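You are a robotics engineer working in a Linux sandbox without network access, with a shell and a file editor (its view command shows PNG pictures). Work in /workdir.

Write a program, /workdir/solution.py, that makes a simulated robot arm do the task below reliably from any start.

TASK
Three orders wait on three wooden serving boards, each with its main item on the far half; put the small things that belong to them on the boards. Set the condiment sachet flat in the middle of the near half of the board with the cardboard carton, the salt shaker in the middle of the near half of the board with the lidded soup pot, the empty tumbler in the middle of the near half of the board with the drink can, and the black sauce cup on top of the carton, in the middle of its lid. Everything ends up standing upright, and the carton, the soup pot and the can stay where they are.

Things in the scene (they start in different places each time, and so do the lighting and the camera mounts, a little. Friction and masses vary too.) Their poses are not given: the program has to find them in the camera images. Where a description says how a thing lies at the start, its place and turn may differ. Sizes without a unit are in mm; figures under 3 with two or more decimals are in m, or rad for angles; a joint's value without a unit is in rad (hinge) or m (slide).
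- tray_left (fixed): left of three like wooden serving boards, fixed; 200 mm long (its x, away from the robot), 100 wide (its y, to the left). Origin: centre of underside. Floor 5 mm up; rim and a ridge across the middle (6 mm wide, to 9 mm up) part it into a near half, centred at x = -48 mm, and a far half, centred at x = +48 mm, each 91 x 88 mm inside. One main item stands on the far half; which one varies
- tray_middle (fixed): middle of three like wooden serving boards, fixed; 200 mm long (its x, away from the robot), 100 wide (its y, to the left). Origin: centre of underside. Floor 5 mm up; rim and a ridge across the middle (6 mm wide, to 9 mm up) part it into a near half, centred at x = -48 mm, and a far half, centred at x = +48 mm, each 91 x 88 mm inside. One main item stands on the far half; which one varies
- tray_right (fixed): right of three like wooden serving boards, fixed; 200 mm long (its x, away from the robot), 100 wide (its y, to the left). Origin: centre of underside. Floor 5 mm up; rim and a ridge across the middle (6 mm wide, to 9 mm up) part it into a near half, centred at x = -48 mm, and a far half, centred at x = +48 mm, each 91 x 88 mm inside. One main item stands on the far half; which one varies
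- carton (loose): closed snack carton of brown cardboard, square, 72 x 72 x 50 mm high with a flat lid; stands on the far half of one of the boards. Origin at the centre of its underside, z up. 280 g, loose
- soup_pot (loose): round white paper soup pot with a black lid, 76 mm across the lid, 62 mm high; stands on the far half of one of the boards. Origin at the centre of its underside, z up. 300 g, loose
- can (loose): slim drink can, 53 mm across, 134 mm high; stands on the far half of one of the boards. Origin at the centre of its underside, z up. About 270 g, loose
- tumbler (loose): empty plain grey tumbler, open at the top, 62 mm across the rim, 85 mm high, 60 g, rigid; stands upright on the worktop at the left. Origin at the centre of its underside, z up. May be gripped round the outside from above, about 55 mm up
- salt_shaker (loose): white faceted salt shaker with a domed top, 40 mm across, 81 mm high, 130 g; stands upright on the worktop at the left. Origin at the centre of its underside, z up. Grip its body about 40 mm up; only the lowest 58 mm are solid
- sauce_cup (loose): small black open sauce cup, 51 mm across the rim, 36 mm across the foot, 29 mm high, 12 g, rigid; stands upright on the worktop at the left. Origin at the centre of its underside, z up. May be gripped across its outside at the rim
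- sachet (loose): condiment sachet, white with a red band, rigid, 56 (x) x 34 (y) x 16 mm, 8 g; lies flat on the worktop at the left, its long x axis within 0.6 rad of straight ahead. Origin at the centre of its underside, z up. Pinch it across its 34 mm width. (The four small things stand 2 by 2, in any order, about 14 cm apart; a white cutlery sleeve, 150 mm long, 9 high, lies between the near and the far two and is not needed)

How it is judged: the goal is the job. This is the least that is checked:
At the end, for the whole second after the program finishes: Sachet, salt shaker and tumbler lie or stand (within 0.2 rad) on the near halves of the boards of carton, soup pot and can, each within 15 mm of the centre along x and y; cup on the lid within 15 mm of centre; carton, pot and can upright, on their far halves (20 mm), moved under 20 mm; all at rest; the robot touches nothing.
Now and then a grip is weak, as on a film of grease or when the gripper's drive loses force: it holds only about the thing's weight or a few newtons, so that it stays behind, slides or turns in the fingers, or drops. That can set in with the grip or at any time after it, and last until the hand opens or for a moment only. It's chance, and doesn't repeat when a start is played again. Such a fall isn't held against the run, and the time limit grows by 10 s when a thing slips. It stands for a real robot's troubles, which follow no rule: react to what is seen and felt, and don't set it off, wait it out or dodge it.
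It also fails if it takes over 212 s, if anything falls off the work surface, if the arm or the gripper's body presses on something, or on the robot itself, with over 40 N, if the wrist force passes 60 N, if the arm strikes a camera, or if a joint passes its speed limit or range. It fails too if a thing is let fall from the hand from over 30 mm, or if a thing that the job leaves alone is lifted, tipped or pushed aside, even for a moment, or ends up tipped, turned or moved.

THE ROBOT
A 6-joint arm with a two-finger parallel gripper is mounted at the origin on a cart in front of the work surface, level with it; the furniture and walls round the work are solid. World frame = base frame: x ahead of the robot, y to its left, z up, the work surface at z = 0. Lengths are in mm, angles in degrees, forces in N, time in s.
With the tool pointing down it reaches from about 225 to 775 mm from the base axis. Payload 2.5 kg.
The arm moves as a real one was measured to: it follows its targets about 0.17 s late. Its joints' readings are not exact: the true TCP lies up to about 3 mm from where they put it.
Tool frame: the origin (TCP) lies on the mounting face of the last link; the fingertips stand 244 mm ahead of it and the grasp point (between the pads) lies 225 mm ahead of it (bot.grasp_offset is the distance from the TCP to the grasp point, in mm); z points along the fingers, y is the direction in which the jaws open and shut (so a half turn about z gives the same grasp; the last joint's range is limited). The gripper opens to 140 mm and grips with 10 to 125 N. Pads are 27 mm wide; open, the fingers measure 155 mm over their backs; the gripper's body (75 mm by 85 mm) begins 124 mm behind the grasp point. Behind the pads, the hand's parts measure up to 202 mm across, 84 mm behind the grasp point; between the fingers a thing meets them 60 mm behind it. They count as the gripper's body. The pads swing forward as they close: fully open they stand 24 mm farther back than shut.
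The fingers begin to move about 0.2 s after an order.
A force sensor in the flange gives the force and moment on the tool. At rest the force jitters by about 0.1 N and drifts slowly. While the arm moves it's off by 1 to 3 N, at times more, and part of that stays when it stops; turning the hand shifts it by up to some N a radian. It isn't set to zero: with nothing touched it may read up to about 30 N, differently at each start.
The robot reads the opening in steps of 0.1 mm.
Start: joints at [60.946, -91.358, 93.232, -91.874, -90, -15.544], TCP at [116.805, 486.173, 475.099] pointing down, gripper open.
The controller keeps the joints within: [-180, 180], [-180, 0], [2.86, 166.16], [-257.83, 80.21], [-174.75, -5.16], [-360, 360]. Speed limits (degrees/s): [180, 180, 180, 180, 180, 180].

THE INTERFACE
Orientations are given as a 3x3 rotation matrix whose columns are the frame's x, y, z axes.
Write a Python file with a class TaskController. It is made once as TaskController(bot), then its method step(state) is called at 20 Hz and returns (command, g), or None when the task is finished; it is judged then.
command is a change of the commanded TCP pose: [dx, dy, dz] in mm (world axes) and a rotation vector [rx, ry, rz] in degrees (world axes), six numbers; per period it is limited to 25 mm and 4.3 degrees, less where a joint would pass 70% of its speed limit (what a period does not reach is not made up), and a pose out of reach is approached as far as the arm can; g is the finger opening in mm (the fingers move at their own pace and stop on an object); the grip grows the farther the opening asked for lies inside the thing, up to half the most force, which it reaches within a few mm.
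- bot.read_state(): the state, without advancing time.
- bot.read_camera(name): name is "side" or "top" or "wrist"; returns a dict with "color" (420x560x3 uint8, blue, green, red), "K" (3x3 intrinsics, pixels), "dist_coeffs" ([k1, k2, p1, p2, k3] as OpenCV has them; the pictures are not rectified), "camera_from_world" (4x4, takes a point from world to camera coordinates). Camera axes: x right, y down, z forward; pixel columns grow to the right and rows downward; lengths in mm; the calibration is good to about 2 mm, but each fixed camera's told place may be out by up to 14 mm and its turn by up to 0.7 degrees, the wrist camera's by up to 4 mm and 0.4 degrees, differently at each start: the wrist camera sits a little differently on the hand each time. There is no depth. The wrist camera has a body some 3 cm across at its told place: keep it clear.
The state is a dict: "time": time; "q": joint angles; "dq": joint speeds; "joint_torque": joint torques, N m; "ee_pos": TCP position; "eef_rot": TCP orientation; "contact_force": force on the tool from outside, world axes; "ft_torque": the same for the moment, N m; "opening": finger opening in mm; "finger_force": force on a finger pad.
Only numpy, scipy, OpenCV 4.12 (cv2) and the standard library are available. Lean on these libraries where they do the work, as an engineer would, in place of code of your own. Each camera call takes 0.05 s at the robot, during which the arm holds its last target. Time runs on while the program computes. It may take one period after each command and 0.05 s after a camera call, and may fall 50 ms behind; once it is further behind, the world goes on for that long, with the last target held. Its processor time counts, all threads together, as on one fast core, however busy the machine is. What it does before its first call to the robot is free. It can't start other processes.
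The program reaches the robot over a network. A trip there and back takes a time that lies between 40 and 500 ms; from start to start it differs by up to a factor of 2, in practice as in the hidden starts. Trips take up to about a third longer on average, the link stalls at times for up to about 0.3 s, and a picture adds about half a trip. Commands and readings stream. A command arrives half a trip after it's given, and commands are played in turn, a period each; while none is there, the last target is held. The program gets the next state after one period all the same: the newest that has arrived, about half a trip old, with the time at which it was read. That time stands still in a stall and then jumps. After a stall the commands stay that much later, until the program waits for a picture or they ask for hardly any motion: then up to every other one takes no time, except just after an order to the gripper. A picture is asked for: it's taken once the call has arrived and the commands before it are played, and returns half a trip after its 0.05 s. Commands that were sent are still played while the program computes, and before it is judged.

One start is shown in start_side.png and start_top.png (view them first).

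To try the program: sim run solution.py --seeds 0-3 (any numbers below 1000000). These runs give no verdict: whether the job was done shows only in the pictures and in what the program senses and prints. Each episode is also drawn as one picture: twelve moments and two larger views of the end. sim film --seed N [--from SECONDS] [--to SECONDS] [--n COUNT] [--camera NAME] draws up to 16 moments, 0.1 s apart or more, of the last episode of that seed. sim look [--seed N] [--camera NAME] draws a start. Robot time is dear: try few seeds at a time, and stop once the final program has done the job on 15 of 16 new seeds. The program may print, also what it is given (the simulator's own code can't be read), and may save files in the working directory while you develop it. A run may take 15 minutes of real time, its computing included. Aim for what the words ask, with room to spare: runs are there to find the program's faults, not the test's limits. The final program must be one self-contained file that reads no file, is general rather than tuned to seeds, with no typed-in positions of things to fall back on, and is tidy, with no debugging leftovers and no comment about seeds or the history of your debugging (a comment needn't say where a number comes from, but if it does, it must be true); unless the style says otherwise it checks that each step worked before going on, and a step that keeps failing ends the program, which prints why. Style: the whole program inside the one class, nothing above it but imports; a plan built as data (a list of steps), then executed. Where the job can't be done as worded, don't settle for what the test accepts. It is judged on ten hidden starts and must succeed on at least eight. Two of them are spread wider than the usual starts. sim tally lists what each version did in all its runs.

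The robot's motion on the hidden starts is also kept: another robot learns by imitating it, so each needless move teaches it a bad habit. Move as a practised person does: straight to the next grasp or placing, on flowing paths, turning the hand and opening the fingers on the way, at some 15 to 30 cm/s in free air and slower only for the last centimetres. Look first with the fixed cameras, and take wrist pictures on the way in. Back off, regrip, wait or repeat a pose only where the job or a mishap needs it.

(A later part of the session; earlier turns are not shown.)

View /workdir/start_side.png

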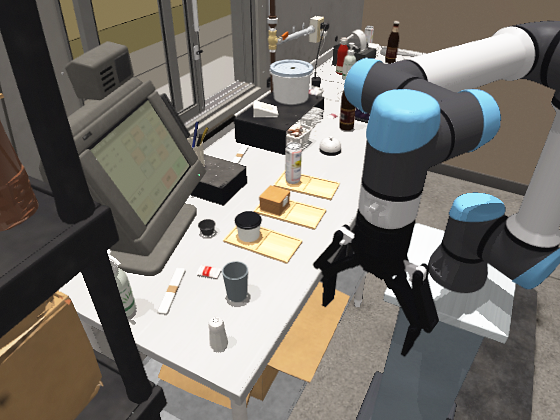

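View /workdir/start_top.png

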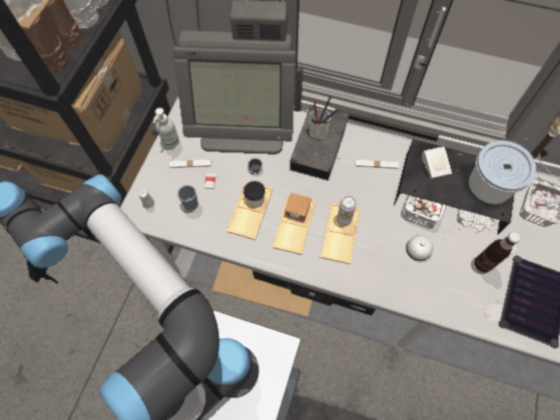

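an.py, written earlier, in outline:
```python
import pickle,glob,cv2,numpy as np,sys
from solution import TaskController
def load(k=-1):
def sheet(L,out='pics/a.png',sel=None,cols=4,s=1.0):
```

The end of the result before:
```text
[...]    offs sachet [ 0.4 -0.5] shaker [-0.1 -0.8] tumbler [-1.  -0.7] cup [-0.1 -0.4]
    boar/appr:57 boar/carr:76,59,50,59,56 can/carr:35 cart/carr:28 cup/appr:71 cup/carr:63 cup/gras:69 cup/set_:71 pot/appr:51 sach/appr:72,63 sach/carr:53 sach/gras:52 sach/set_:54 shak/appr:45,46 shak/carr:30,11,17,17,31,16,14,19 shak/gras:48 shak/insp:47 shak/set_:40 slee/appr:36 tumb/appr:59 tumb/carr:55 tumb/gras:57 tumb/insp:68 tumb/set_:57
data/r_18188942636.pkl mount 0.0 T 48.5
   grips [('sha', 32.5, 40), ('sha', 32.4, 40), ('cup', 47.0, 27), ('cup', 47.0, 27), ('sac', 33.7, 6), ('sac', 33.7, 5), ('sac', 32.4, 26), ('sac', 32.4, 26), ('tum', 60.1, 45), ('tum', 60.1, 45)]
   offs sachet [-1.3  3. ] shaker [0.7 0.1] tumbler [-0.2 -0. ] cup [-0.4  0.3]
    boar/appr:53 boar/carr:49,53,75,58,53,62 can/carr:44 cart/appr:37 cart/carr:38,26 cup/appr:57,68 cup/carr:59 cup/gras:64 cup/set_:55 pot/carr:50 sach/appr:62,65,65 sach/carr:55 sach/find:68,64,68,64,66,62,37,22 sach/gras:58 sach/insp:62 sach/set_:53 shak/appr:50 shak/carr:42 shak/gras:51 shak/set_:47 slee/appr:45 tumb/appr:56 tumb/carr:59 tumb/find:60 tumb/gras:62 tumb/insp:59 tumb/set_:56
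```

```bash
cd /workdir; python3 -c "
from an import *
L=load('data/r_18188942636.pkl');trace(L,36.3,39.5,1)
for i,p in enumerate(L['pics']): print(i,p['stage'],p['state']['time'])
sheet(L,sel=range(11,23))
L=load('data/r_18173586727.pkl')
F=np.array([s[0]['contact_force'] for s in L['steps']]);i=np.argmax(F[:,2]);t=L['steps'][i][0]['time'];trace(L,t-.5,t+.6,1)
"
```

View /workdir/pics/a.png

```text
36.33 ('set_down', 'sachet') [420.2 -35.4 262.8] cmdz 260.1 g 32.2 open 32.4 ff 26.1 [-1.3  0.3 -7.7]
36.38 ('set_down', 'sachet') [420.2 -35.4 262.7] cmdz 259.6 g 32.2 open 32.4 ff 26.1 [-1.3  0.3 -7.9]
36.43 ('set_down', 'sachet') [420.2 -35.4 262.7] cmdz 259.2 g 32.2 open 32.4 ff 26.1 [-1.3 -0.1 -7.7]
36.48 ('set_down', 'sachet') [420.2 -35.4 262.6] cmdz 259.1 g 32.2 open 32.4 ff 26.1 [-1.6 -0.1 -7.5]
36.53 ('set_down', 'sachet') [420.2 -35.4 262.6] cmdz 259.1 g 32.2 open 32.4 ff 26.1 [-1.3 -0.1 -7.5]
36.58 ('set_down', 'sachet') [420.2 -35.4 262.6] cmdz 259.1 g 32.2 open 32.4 ff 26.1 [-1.3  0.1 -7.6]
36.63 ('set_down', 'sachet') [420.2 -35.4 262.4] cmdz 258.9 g 32.2 open 32.4 ff 26.1 [-1.4 -0.1 -7.7]
36.68 ('set_down', 'sachet') [420.2 -35.4 262.1] cmdz 258.6 g 32.2 open 32.4 ff 26.1 [-1.4 -0.1 -7.7]
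36.73 ('set_down', 'sachet') [420.2 -35.4 261.7] cmdz 258.2 g 32.2 open 32.4 ff 26.1 [-1.2  0.1 -7.5]
36.78 ('set_down', 'sachet') [420.2 -35.4 261.3] cmdz 257.8 g 32.2 open 32.4 ff 26.1 [-1.1  0.2 -7.6]
36.83 ('set_down', 'sachet') [420.2 -35.4 260.8] cmdz 257.3 g 32.2 open 32.4 ff 26.1 [-0.8  0.1 -7.8]
36.88 ('set_down', 'sachet') [420.2 -35.4 260.3] cmdz 256.8 g 32.2 open 32.4 ff 26.1 [-0.8 -0.1 -7.8]
36.93 ('set_down', 'sachet') [420.2 -35.4 259.9] cmdz 256.4 g 32.2 open 32.4 ff 26.1 [-1.1  0.1 -7.8]
36.98 ('set_down', 'sachet') [420.2 -35.4 259.6] cmdz 256.1 g 32.2 open 32.4 ff 26.1 [-1.   0.1 -7.7]
37.02 ('set_down', 'sachet') [420.2 -35.4 259.4] cmdz 255.9 g 32.2 open 32.4 ff 26.1 [-0.9  0.2 -7.6]
37.08 ('set_down', 'sachet') [420.2 -35.4 259.2] cmdz 255.7 g 32.2 open 32.4 ff 26.1 [-0.8  0.2 -7.6]
37.12 ('set_down', 'sachet') [420.2 -35.4 259.1] cmdz 255.6 g 32.2 open 32.4 ff 26.1 [-0.8  0.1 -7.5]
37.18 ('set_down', 'sachet') [420.2 -35.4 258.9] cmdz 255.4 g 32.2 open 32.4 ff 26.1 [-0.7 -0.2 -7.7]
37.23 ('set_down', 'sachet') [420.2 -35.4 258.6] cmdz 255.1 g 32.2 open 32.4 ff 26.1 [-1.   0.2 -7.8]
37.28 ('set_down', 'sachet') [420.2 -35.4 258.3] cmdz 254.8 g 32.2 open 32.4 ff 26.1 [-0.6  0.2 -7.5]
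37.33 ('set_down', 'sachet') [420.2 -35.4 257.9] cmdz 254.4 g 32.2 open 32.4 ff 26.1 [-0.8  0.4 -7.5]
37.38 ('set_down', 'sachet') [420.2 -35.4 257.6] cmdz 254.1 g 32.2 open 32.4 ff 26.1 [-1.3  0.8 -7.6]
37.44 ('set_down', 'sachet') [420.2 -35.4 257. ] cmdz 253.6 g 32.2 open 32.4 ff 26.1 [-1.3  0.2 -7.8]
37.48 ('set_down', 'sachet') [420.2 -35.4 256.7] cmdz 253.2 g 32.2 open 32.4 ff 26.1 [-0.9  0.2 -7.7]
37.53 ('set_down', 'sachet') [420.2 -35.4 256.4] cmdz 252.9 g 32.2 open 32.4 ff 26.1 [-1.2  0.1 -7.4]
37.58 ('set_down', 'sachet') [420.2 -35.4 256.1] cmdz 252.6 g 32.2 open 32.4 ff 26.1 [-0.9  0.1 -7.4]
37.63 ('set_down', 'sachet') [420.2 -35.4 255.9] cmdz 252.4 g 32.2 open 32.4 ff 26.1 [-0.9  0.1 -7.1]
37.67 ('set_down', 'sachet') [420.2 -35.4 255.7] cmdz 252.2 g 32.2 open 32.4 ff 26.1 [-1.  -0.  -7.4]
37.73 ('set_down', 'sachet') [420.2 -35.4 255.4] cmdz 251.9 g 32.2 open 32.4 ff 26.1 [-1.1  0.1 -7.5]
37.78 ('set_down', 'sachet') [420.2 -35.4 255.2] cmdz 251.7 g 32.2 open 32.4 ff 26.1 [-0.7  0.1 -7.4]
37.83 ('set_down', 'sachet') [420.2 -35.4 254.9] cmdz 251.4 g 32.2 open 32.4 ff 26.1 [-0.6  0.  -7.3]
37.88 ('set_down', 'sachet') [420.2 -35.4 254.5] cmdz 251.0 g 32.2 open 32.4 ff 26.1 [-0.7 -0.1 -7.1]
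37.92 ('set_down', 'sachet') [420.2 -35.4 254.2] cmdz 250.7 g 32.2 open 32.4 ff 26.1 [-1.  -0.5 -7.2]
37.98 ('set_down', 'sachet') [420.2 -35.4 253.8] cmdz 250.3 g 32.2 open 32.4 ff 26.1 [-1.1  0.1 -6.9]
38.03 ('set_down', 'sachet') [420.3 -35.4 253.5] cmdz 253.5 g 32.2 open 32.4 ff 27.0 [-4.5  1.1  3.6]
38.08 ('set_down', 'sachet') [420.3 -35.4 253.5] cmdz 253.5 g 52.0 open 32.4 ff 27.5 [-5.8  1.6  9.3]
38.13 ('set_down', 'sachet') [420.4 -35.4 253.4] cmdz 253.5 g 52.0 open 32.4 ff 27.9 [-7.2  2.2 14.2]
38.18 ('set_down', 'sachet') [420.4 -35.4 253.4] cmdz 253.5 g 52.0 open 32.5 ff 28.4 [-8.7  2.6 19.1]
38.23 ('set_down', 'sachet') [420.4 -35.4 253.3] cmdz 253.5 g 52.0 open 32.5 ff 28.8 [-10.4   2.7  24.5]
38.27 ('set_down', 'sachet') [420.5 -35.4 253.3] cmdz 253.5 g 52.0 open 32.5 ff 29.2 [-11.8   3.5  28.8]
38.33 ('set_down', 'sachet') [420.5 -35.4 253.2] cmdz 253.5 g 52.0 open 32.5 ff 29.8 [-13.7   4.3  36. ]
38.38 ('set_down', 'sachet') [420.6 -35.4 253.2] cmdz 253.5 g 52.0 open 32.5 ff 30.2 [-15.    4.8  41. ]
38.43 ('approach', 'tumbler') [420.6 -35.4 253.1] cmdz 254.8 g 52.0 open 32.5 ff 30.9 [-17.2   5.4  48.9]
39.15 ('approach', 'tumbler') [420.2 -35.4 253.5] cmdz 257.2 g 52.0 open 52.0 ff 0.0 [-0.8  0.3 -7.6]
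39.20 ('approach', 'tumbler') [420.2 -35.4 253.5] cmdz 261.9 g 52.0 open 52.0 ff 0.0 [-1.   0.2 -7.5]
39.25 ('approach', 'tumbler') [420.2 -35.4 253.5] cmdz 268.4 g 52.0 open 52.0 ff 0.0 [-0.9  0.  -7.5]
39.29 ('approach', 'tumbler') [420.2 -35.4 253.5] cmdz 276.7 g 52.0 open 52.0 ff 0.0 [-0.9  0.  -7.6]
39.35 ('approach', 'tumbler') [420.2 -35.4 253.5] cmdz 286.9 g 52.0 open 52.0 ff 0.0 [-0.8  0.1 -7.6]
39.40 ('approach', 'tumbler') [420.2 -35.4 253.5] cmdz 299.0 g 84.0 open 52.0 ff 0.0 [-1.2  0.2 -7.6]
39.46 ('approach', 'tumbler') [420.2 -35.4 253.5] cmdz 312.4 g 84.0 open 52.0 ff 0.0 [-0.9  0.1 -7.7]
39.49 ('approach', 'tumbler') [420.2 -35.4 253.5] cmdz 325.8 g 84.0 open 52.0 ff 0.0 [-1.   0.4 -7.7]
0 None 0.4
1 None 0.975
2 None 1.55
3 ('approach', 'shaker') 4.5917
4 ('grasp', 'shaker') 6.7167
5 ('carry', 'shaker') 9.4
6 ('set_down', 'shaker') 10.9833
7 ('approach', 'cup') 14.6833
8 ('grasp', 'cup') 16.525
9 ('carry', 'cup') 19.6417
10 ('set_down', 'cup') 21.2333
11 ('approach', 'sachet') 23.925
12 ('grasp', 'sachet') 25.8417
13 ('grasp', 'sachet') 26.8333
14 ('find', 'sachet') 28.875
15 ('approach', 'sachet') 30.625
16 ('grasp', 'sachet') 32.475
17 ('carry', 'sachet') 35.0333
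18 ('set_down', 'sachet') 39.0167
19 ('approach', 'tumbler') 41.9583
20 ('grasp', 'tumbler') 43.9417
21 ('carry', 'tumbler') 46.0833
22 ('set_down', 'tumbler') 47.675
23 ('inspect', None) 49.075
24 ('end',) 49.6583
25 ('end',) 50.225
34.39 ('set_down', 'sachet') [387.3  30.9 290.7] cmdz 257.0 g 32.2 open 32.4 ff 26.1 [ 0.3 -0.5  1.1]
34.44 ('set_down', 'sachet') [387.3  30.9 287. ] cmdz 255.4 g 32.2 open 32.4 ff 26.1 [ 0.3 -0.6  1.4]
34.48 ('set_down', 'sachet') [387.3  30.9 283.2] cmdz 254.6 g 32.2 open 32.4 ff 26.1 [1.2 0.3 0.7]
34.54 ('set_down', 'sachet') [387.3  30.9 277.4] cmdz 254.6 g 52.0 open 32.4 ff 26.1 [ 1.6 -0.5  0.2]
34.59 ('set_down', 'sachet') [387.3  30.9 272.9] cmdz 254.6 g 52.0 open 32.4 ff 26.1 [ 0.8 -0.1 -0.2]
34.64 ('set_down', 'sachet') [387.3  30.9 268.8] cmdz 254.6 g 52.0 open 32.4 ff 26.1 [ 1.2 -0.1 -0.2]
34.68 ('set_down', 'sachet') [387.3  30.9 265.8] cmdz 254.6 g 52.0 open 32.4 ff 26.1 [ 0.7 -0.1 -0.2]
34.73 ('set_down', 'sachet') [387.3  30.9 262.7] cmdz 254.6 g 52.0 open 32.4 ff 26.1 [ 1.  -0.6 -0.4]
34.79 ('set_down', 'sachet') [387.2  30.9 259.7] cmdz 254.6 g 52.0 open 32.4 ff 26.1 [ 0.8 -0.  -0.1]
34.84 ('set_down', 'sachet') [387.2  30.9 257.8] cmdz 254.6 g 52.0 open 32.4 ff 26.1 [ 1.1 -0.   0.2]
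34.88 ('inspect', None) [387.3  30.9 256.8] cmdz 255.5 g 52.0 open 32.4 ff 27.3 [-1.5  2.3 14.1]
35.34 ('inspect', None) [387.2  30.9 254.6] cmdz 258.1 g 52.0 open 52.0 ff 0.0 [ 0.8 -0.1  0.4]
35.38 ('inspect', None) [387.2  30.9 254.6] cmdz 262.4 g 52.0 open 52.0 ff 0.0 [ 0.7 -0.4  0.4]
35.43 ('inspect', None) [387.2  30.9 254.6] cmdz 268.4 g 52.0 open 52.0 ff 0.0 [ 0.6 -0.3  0.2]
```

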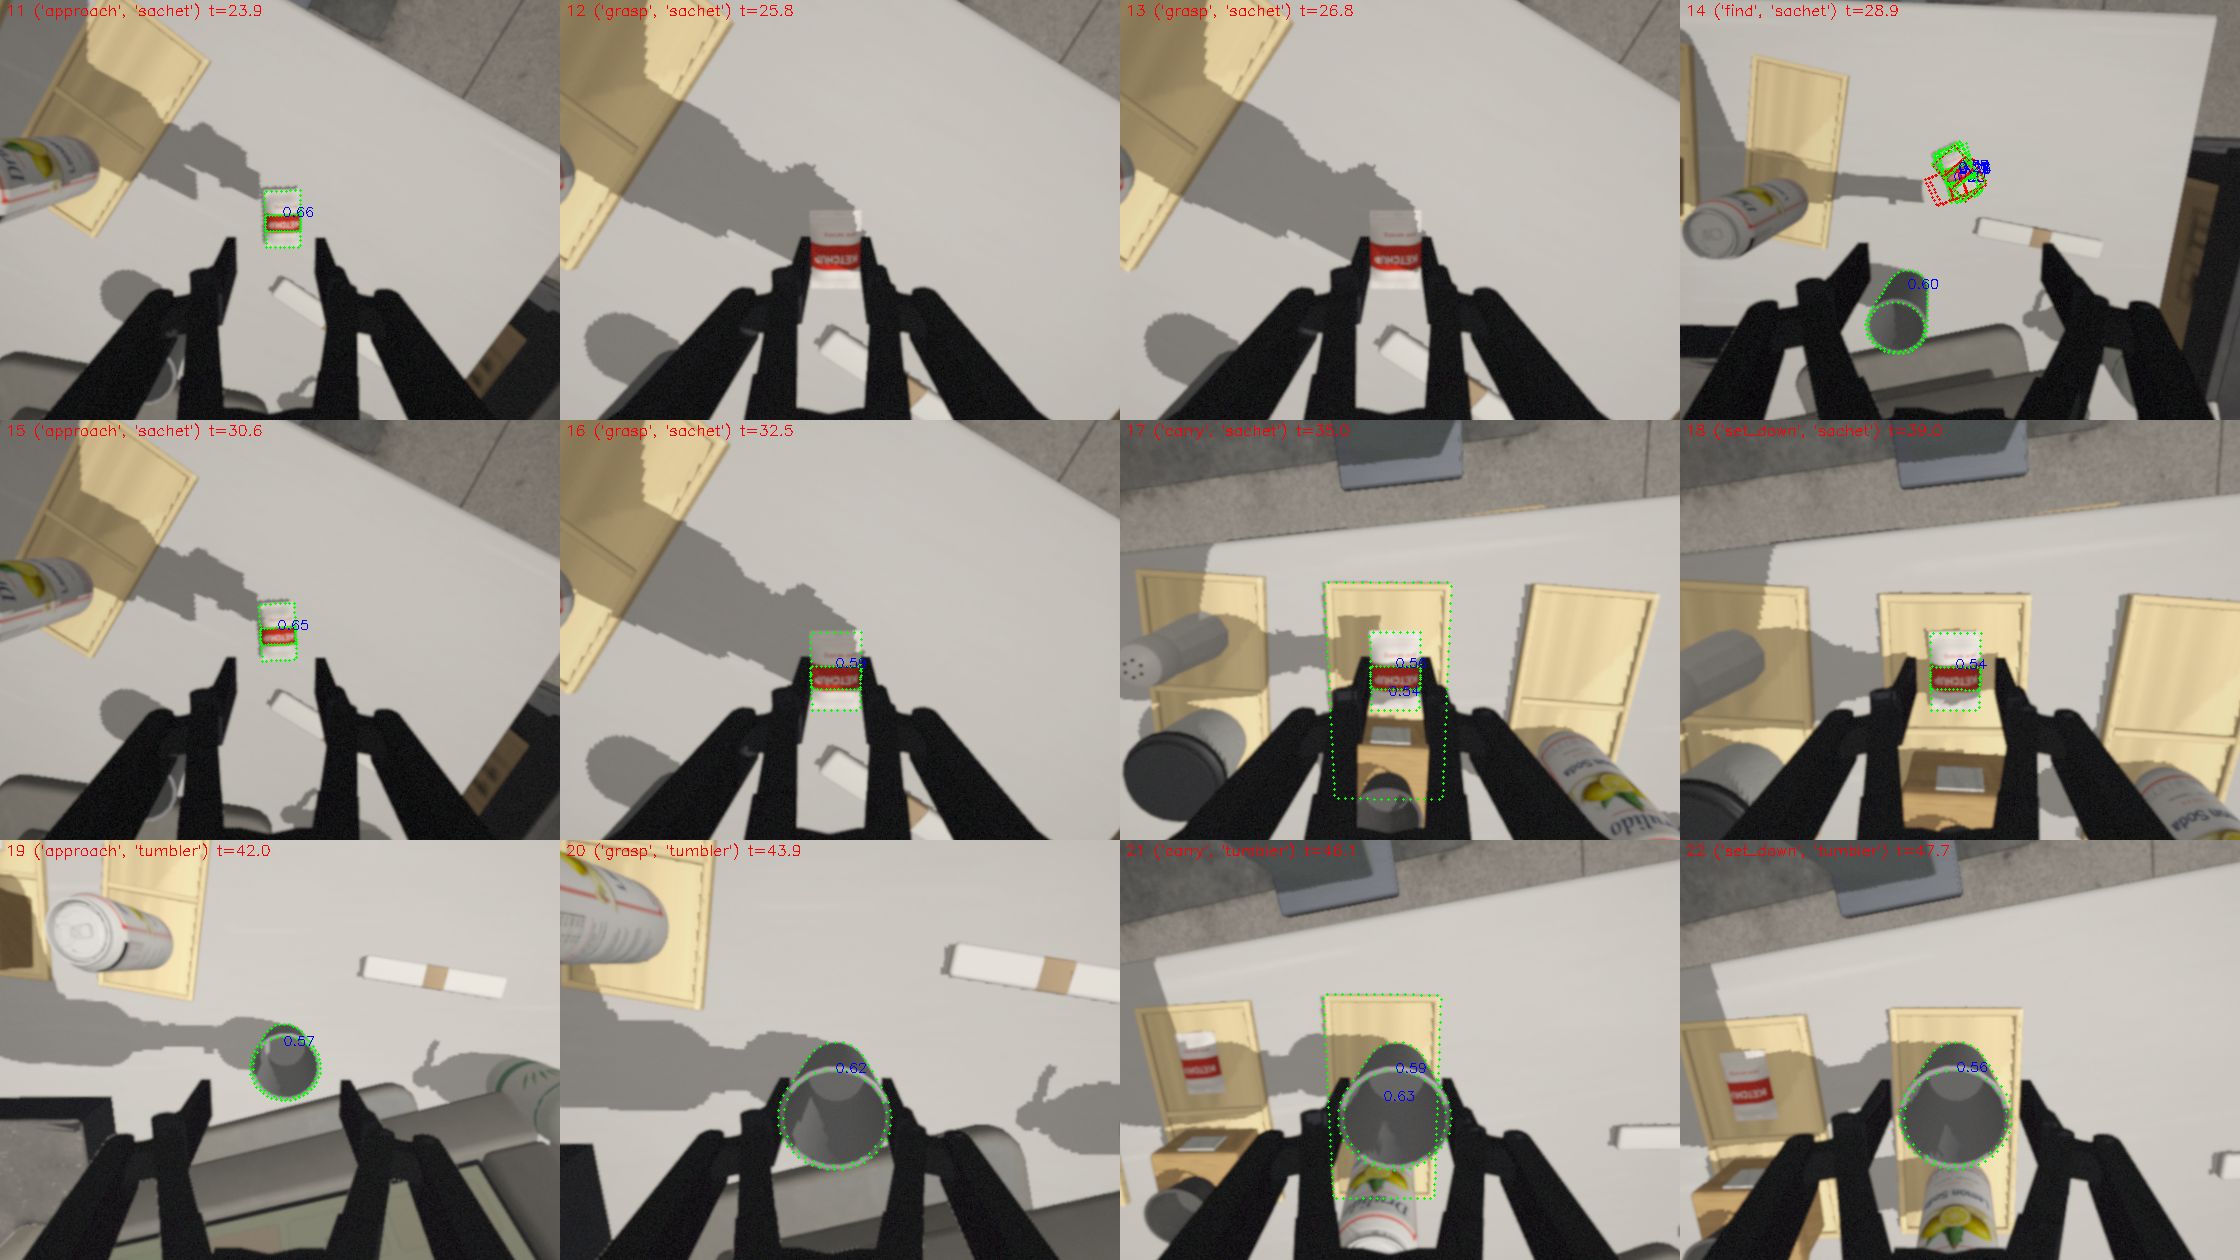

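```bash
cd /workdir; python3 -c "
from an import *
L=load('data/r_18173586727.pkl');trace(L,29.5,31.6,2)
for p in L['pics'][3:]: print(p['stage'],p['state']['ee_pos'],p['state']['contact_force'])
L['fits']=[];sheet(L,sel=range(15,19),cols=2,s=1.6)
for f in sorted(glob.glob('data/r_*'))[-4:]:
  L=load(f)
  for p in L['pics']:
    if p['stage'] and p['stage'][0]=='set_down':
      S=L['steps'][p['i']-8:p['i']+1];print(p['stage'][1],np.array([s[0]['contact_force'][2]-p['state']['contact_force'][2] for s in S]),np.array([s[0]['ee_pos'][2]-p['hand'][2,3] for s in S[-3:]]))
"
```

View /workdir/pics/a.png

```text
29.89 ('grasp', 'sachet') [483.5 401.3 336.1] cmdz 331.8 g 52.0 open 52.0 ff 0.0 [ 1.1 -0.9  0.4]
29.98 ('grasp', 'sachet') [483.5 401.6 335.4] cmdz 321.6 g 52.0 open 52.0 ff 0.0 [ 0.8 -0.6  0.5]
30.09 ('grasp', 'sachet') [483.5 401.7 335.2] cmdz 304.2 g 52.0 open 52.0 ff 0.0 [ 0.9 -0.6  0.8]
30.18 ('grasp', 'sachet') [483.4 401.7 334.9] cmdz 283.6 g 52.0 open 52.0 ff 0.0 [ 0.9 -0.6  1. ]
30.29 ('grasp', 'sachet') [482.7 402.2 332.1] cmdz 269.1 g 52.0 open 52.0 ff 0.0 [ 0.3 -1.1  0.6]
30.38 ('grasp', 'sachet') [481.6 403.1 325.2] cmdz 259.8 g 52.0 open 52.0 ff 0.0 [ 0.3 -1.1  1.4]
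30.49 ('grasp', 'sachet') [480.5 403.9 310. ] cmdz 253.7 g 52.0 open 52.0 ff 0.0 [ 0.5 -0.6 -0.4]
30.59 ('grasp', 'sachet') [480.2 404.2 292.2] cmdz 249.8 g 52.0 open 52.0 ff 0.0 [ 1.2 -1.8  0.4]
30.69 ('grasp', 'sachet') [480.  404.3 276.7] cmdz 248.1 g 52.0 open 52.0 ff 0.0 [ 1.3 -0.5  0.5]
30.79 ('grasp', 'sachet') [479.8 404.3 265.3] cmdz 248.1 g 31.5 open 52.0 ff 0.0 [ 0.8 -0.   0.8]
30.88 ('grasp', 'sachet') [479.8 404.3 258. ] cmdz 248.1 g 31.5 open 52.0 ff 0.0 [ 1.6 -0.6  0.5]
30.98 ('grasp', 'sachet') [479.7 404.3 252.8] cmdz 248.1 g 31.5 open 52.0 ff 0.0 [ 0.4 -0.6  0.5]
31.08 ('grasp', 'sachet') [479.7 404.2 249.8] cmdz 248.1 g 31.5 open 52.0 ff 0.0 [ 1.2 -0.6  0.1]
31.58 ('carry', 'sachet') [479.7 404.3 248.4] cmdz 251.7 g 31.5 open 32.4 ff 26.3 [ 0.2 -0.8  4.5]
('approach', 'shaker') [456.4 141.5 388.1] [ 1.  -0.7  0.1]
('grasp', 'shaker') [455.6 154.  265.6] [-1.2 -0.3  9.5]
('carry', 'shaker') [ 437.9 -282.3  311.5] [ 0.9 -0.3 -1.1]
('set_down', 'shaker') [ 436.7 -287.   271.6] [ 0.7 -0.3  0.6]
('approach', 'tumbler') [424.5 316.2 390.1] [ 0.2 -0.2 -0.7]
('grasp', 'tumbler') [422.8 317.3 280.5] [-0.3 -1.1  5.8]
('carry', 'tumbler') [ 427.3 -126.   326.5] [ 1.  -0.4 -0.5]
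('set_down', 'tumbler') [ 426.3 -127.7  286.6] [ 0.7 -0.5  0.3]
('approach', 'cup') [644.5 241.7 336.6] [0.5 0.1 0.1]
('grasp', 'cup') [645.8 242.1 255.5] [-0.  -0.   4.6]
('carry', 'cup') [509.6  29.7 351.7] [ 1.1 -0.5 -0.1]
('set_down', 'cup') [511.6  27.5 311.6] [ 0.9 -0.4  0.2]
('approach', 'sachet') [483.5 400.9 336.8] [ 0.7 -0.4  0. ]
('grasp', 'sachet') [479.7 404.3 248.5] [ 0.1 -0.8  4.4]
('carry', 'sachet') [387.9  33.2 294.6] [ 0.6 -0.1 -0.3]
('set_down', 'sachet') [387.2  30.9 254.6] [ 0.7 -0.3  0.3]
('inspect', None) [387.3  30.9 362.2] [ 0.8 -0.4  0.7]
('end',) [387.2  30.9 364.6] [ 0.8 -0.3 -0.1]
('end',) [387.2  30.9 364.6] [ 1.2 -0.2 -0.2]
shaker [-1.4 -1.7 -2.4 -1.8 -1.4 -1.6 -1.5 -2.1 -1.8] [4.8 2.7 1.5]
tumbler [-0.2 -0.4 -1.3 -1.4 -1.1 -0.7 -0.8 -0.5 -0.6] [4.5 3.1 1.8]
cup [ 0.1  0.3 -0.4 -0.5 -0.5 -0.4 -0.1 -0.1 -0.3] [4.5 3.1 1.6]
sachet [ 0.4 -0.1 -0.5 -0.5 -0.5 -0.7 -0.4 -0.1 13.8] [5.1 3.2 2.2]
shaker [-1.8 -2.2 -1.7 -1.3 -1.8 -0.8 -1.2 -1.5 -1.7] [3.4 1.7 1. ]
sachet [ 0.  -0.7 -0.4 -0.4 -0.1 -0.4 -0.2 -0.5 -0.2] [3.7 2.  1.2]
cup [ 0.1 -0.5  0.  -0.3 -0.6 -0.3 -0.3 -0.5 -0.3] [3.3 2.1 1.2]
tumbler [-0.4 -1.1 -1.5 -1.5 -0.7 -1.1 -0.8 -1.2 -1.1] [3.3 2.2 1.2]
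cup [-0.5  0.5 -0.1 -0.1 -1.   0.4 -0.3 -1.  -0.5] [5.3 3.2 2. ]
sachet [ 1.5  0.6 -0.7  0.5 -0.1 -1.  -0.5 -0.3 -0.1] [6.  3.8 2.5]
tumbler [ 0.4 -0.4 -1.2 -0.8 -1.3 -0.5 -0.4 -0.2 -1. ] [4.9 3.1 1.8]
shaker [-1.3 -1.9 -2.1 -2.5 -2.3 -2.  -2.2 -2.1 -2.1] [5.3 3.5 1.8]
shaker [ 0.1  0.2 -1.5 -1.4 -1.6 -1.7 -2.2 -1.6 -1.6] [11.2  8.2  5.6]
cup [ 0.2  0.4  0.  -0.7 -0.3 -0.4 -1.2 -0.7 -0.3] [11.7  8.6  6. ]
sachet [11.3 17.  21.9 26.7 32.2 36.5 43.7 48.6 56.6] [-0.3 -0.3 -0.4]
tumbler [-0.4 -0.6 -0.6 -1.  -0.9 -1.6 -1.3 -0.9 -1.1] [11.2  8.3  5.8]
```

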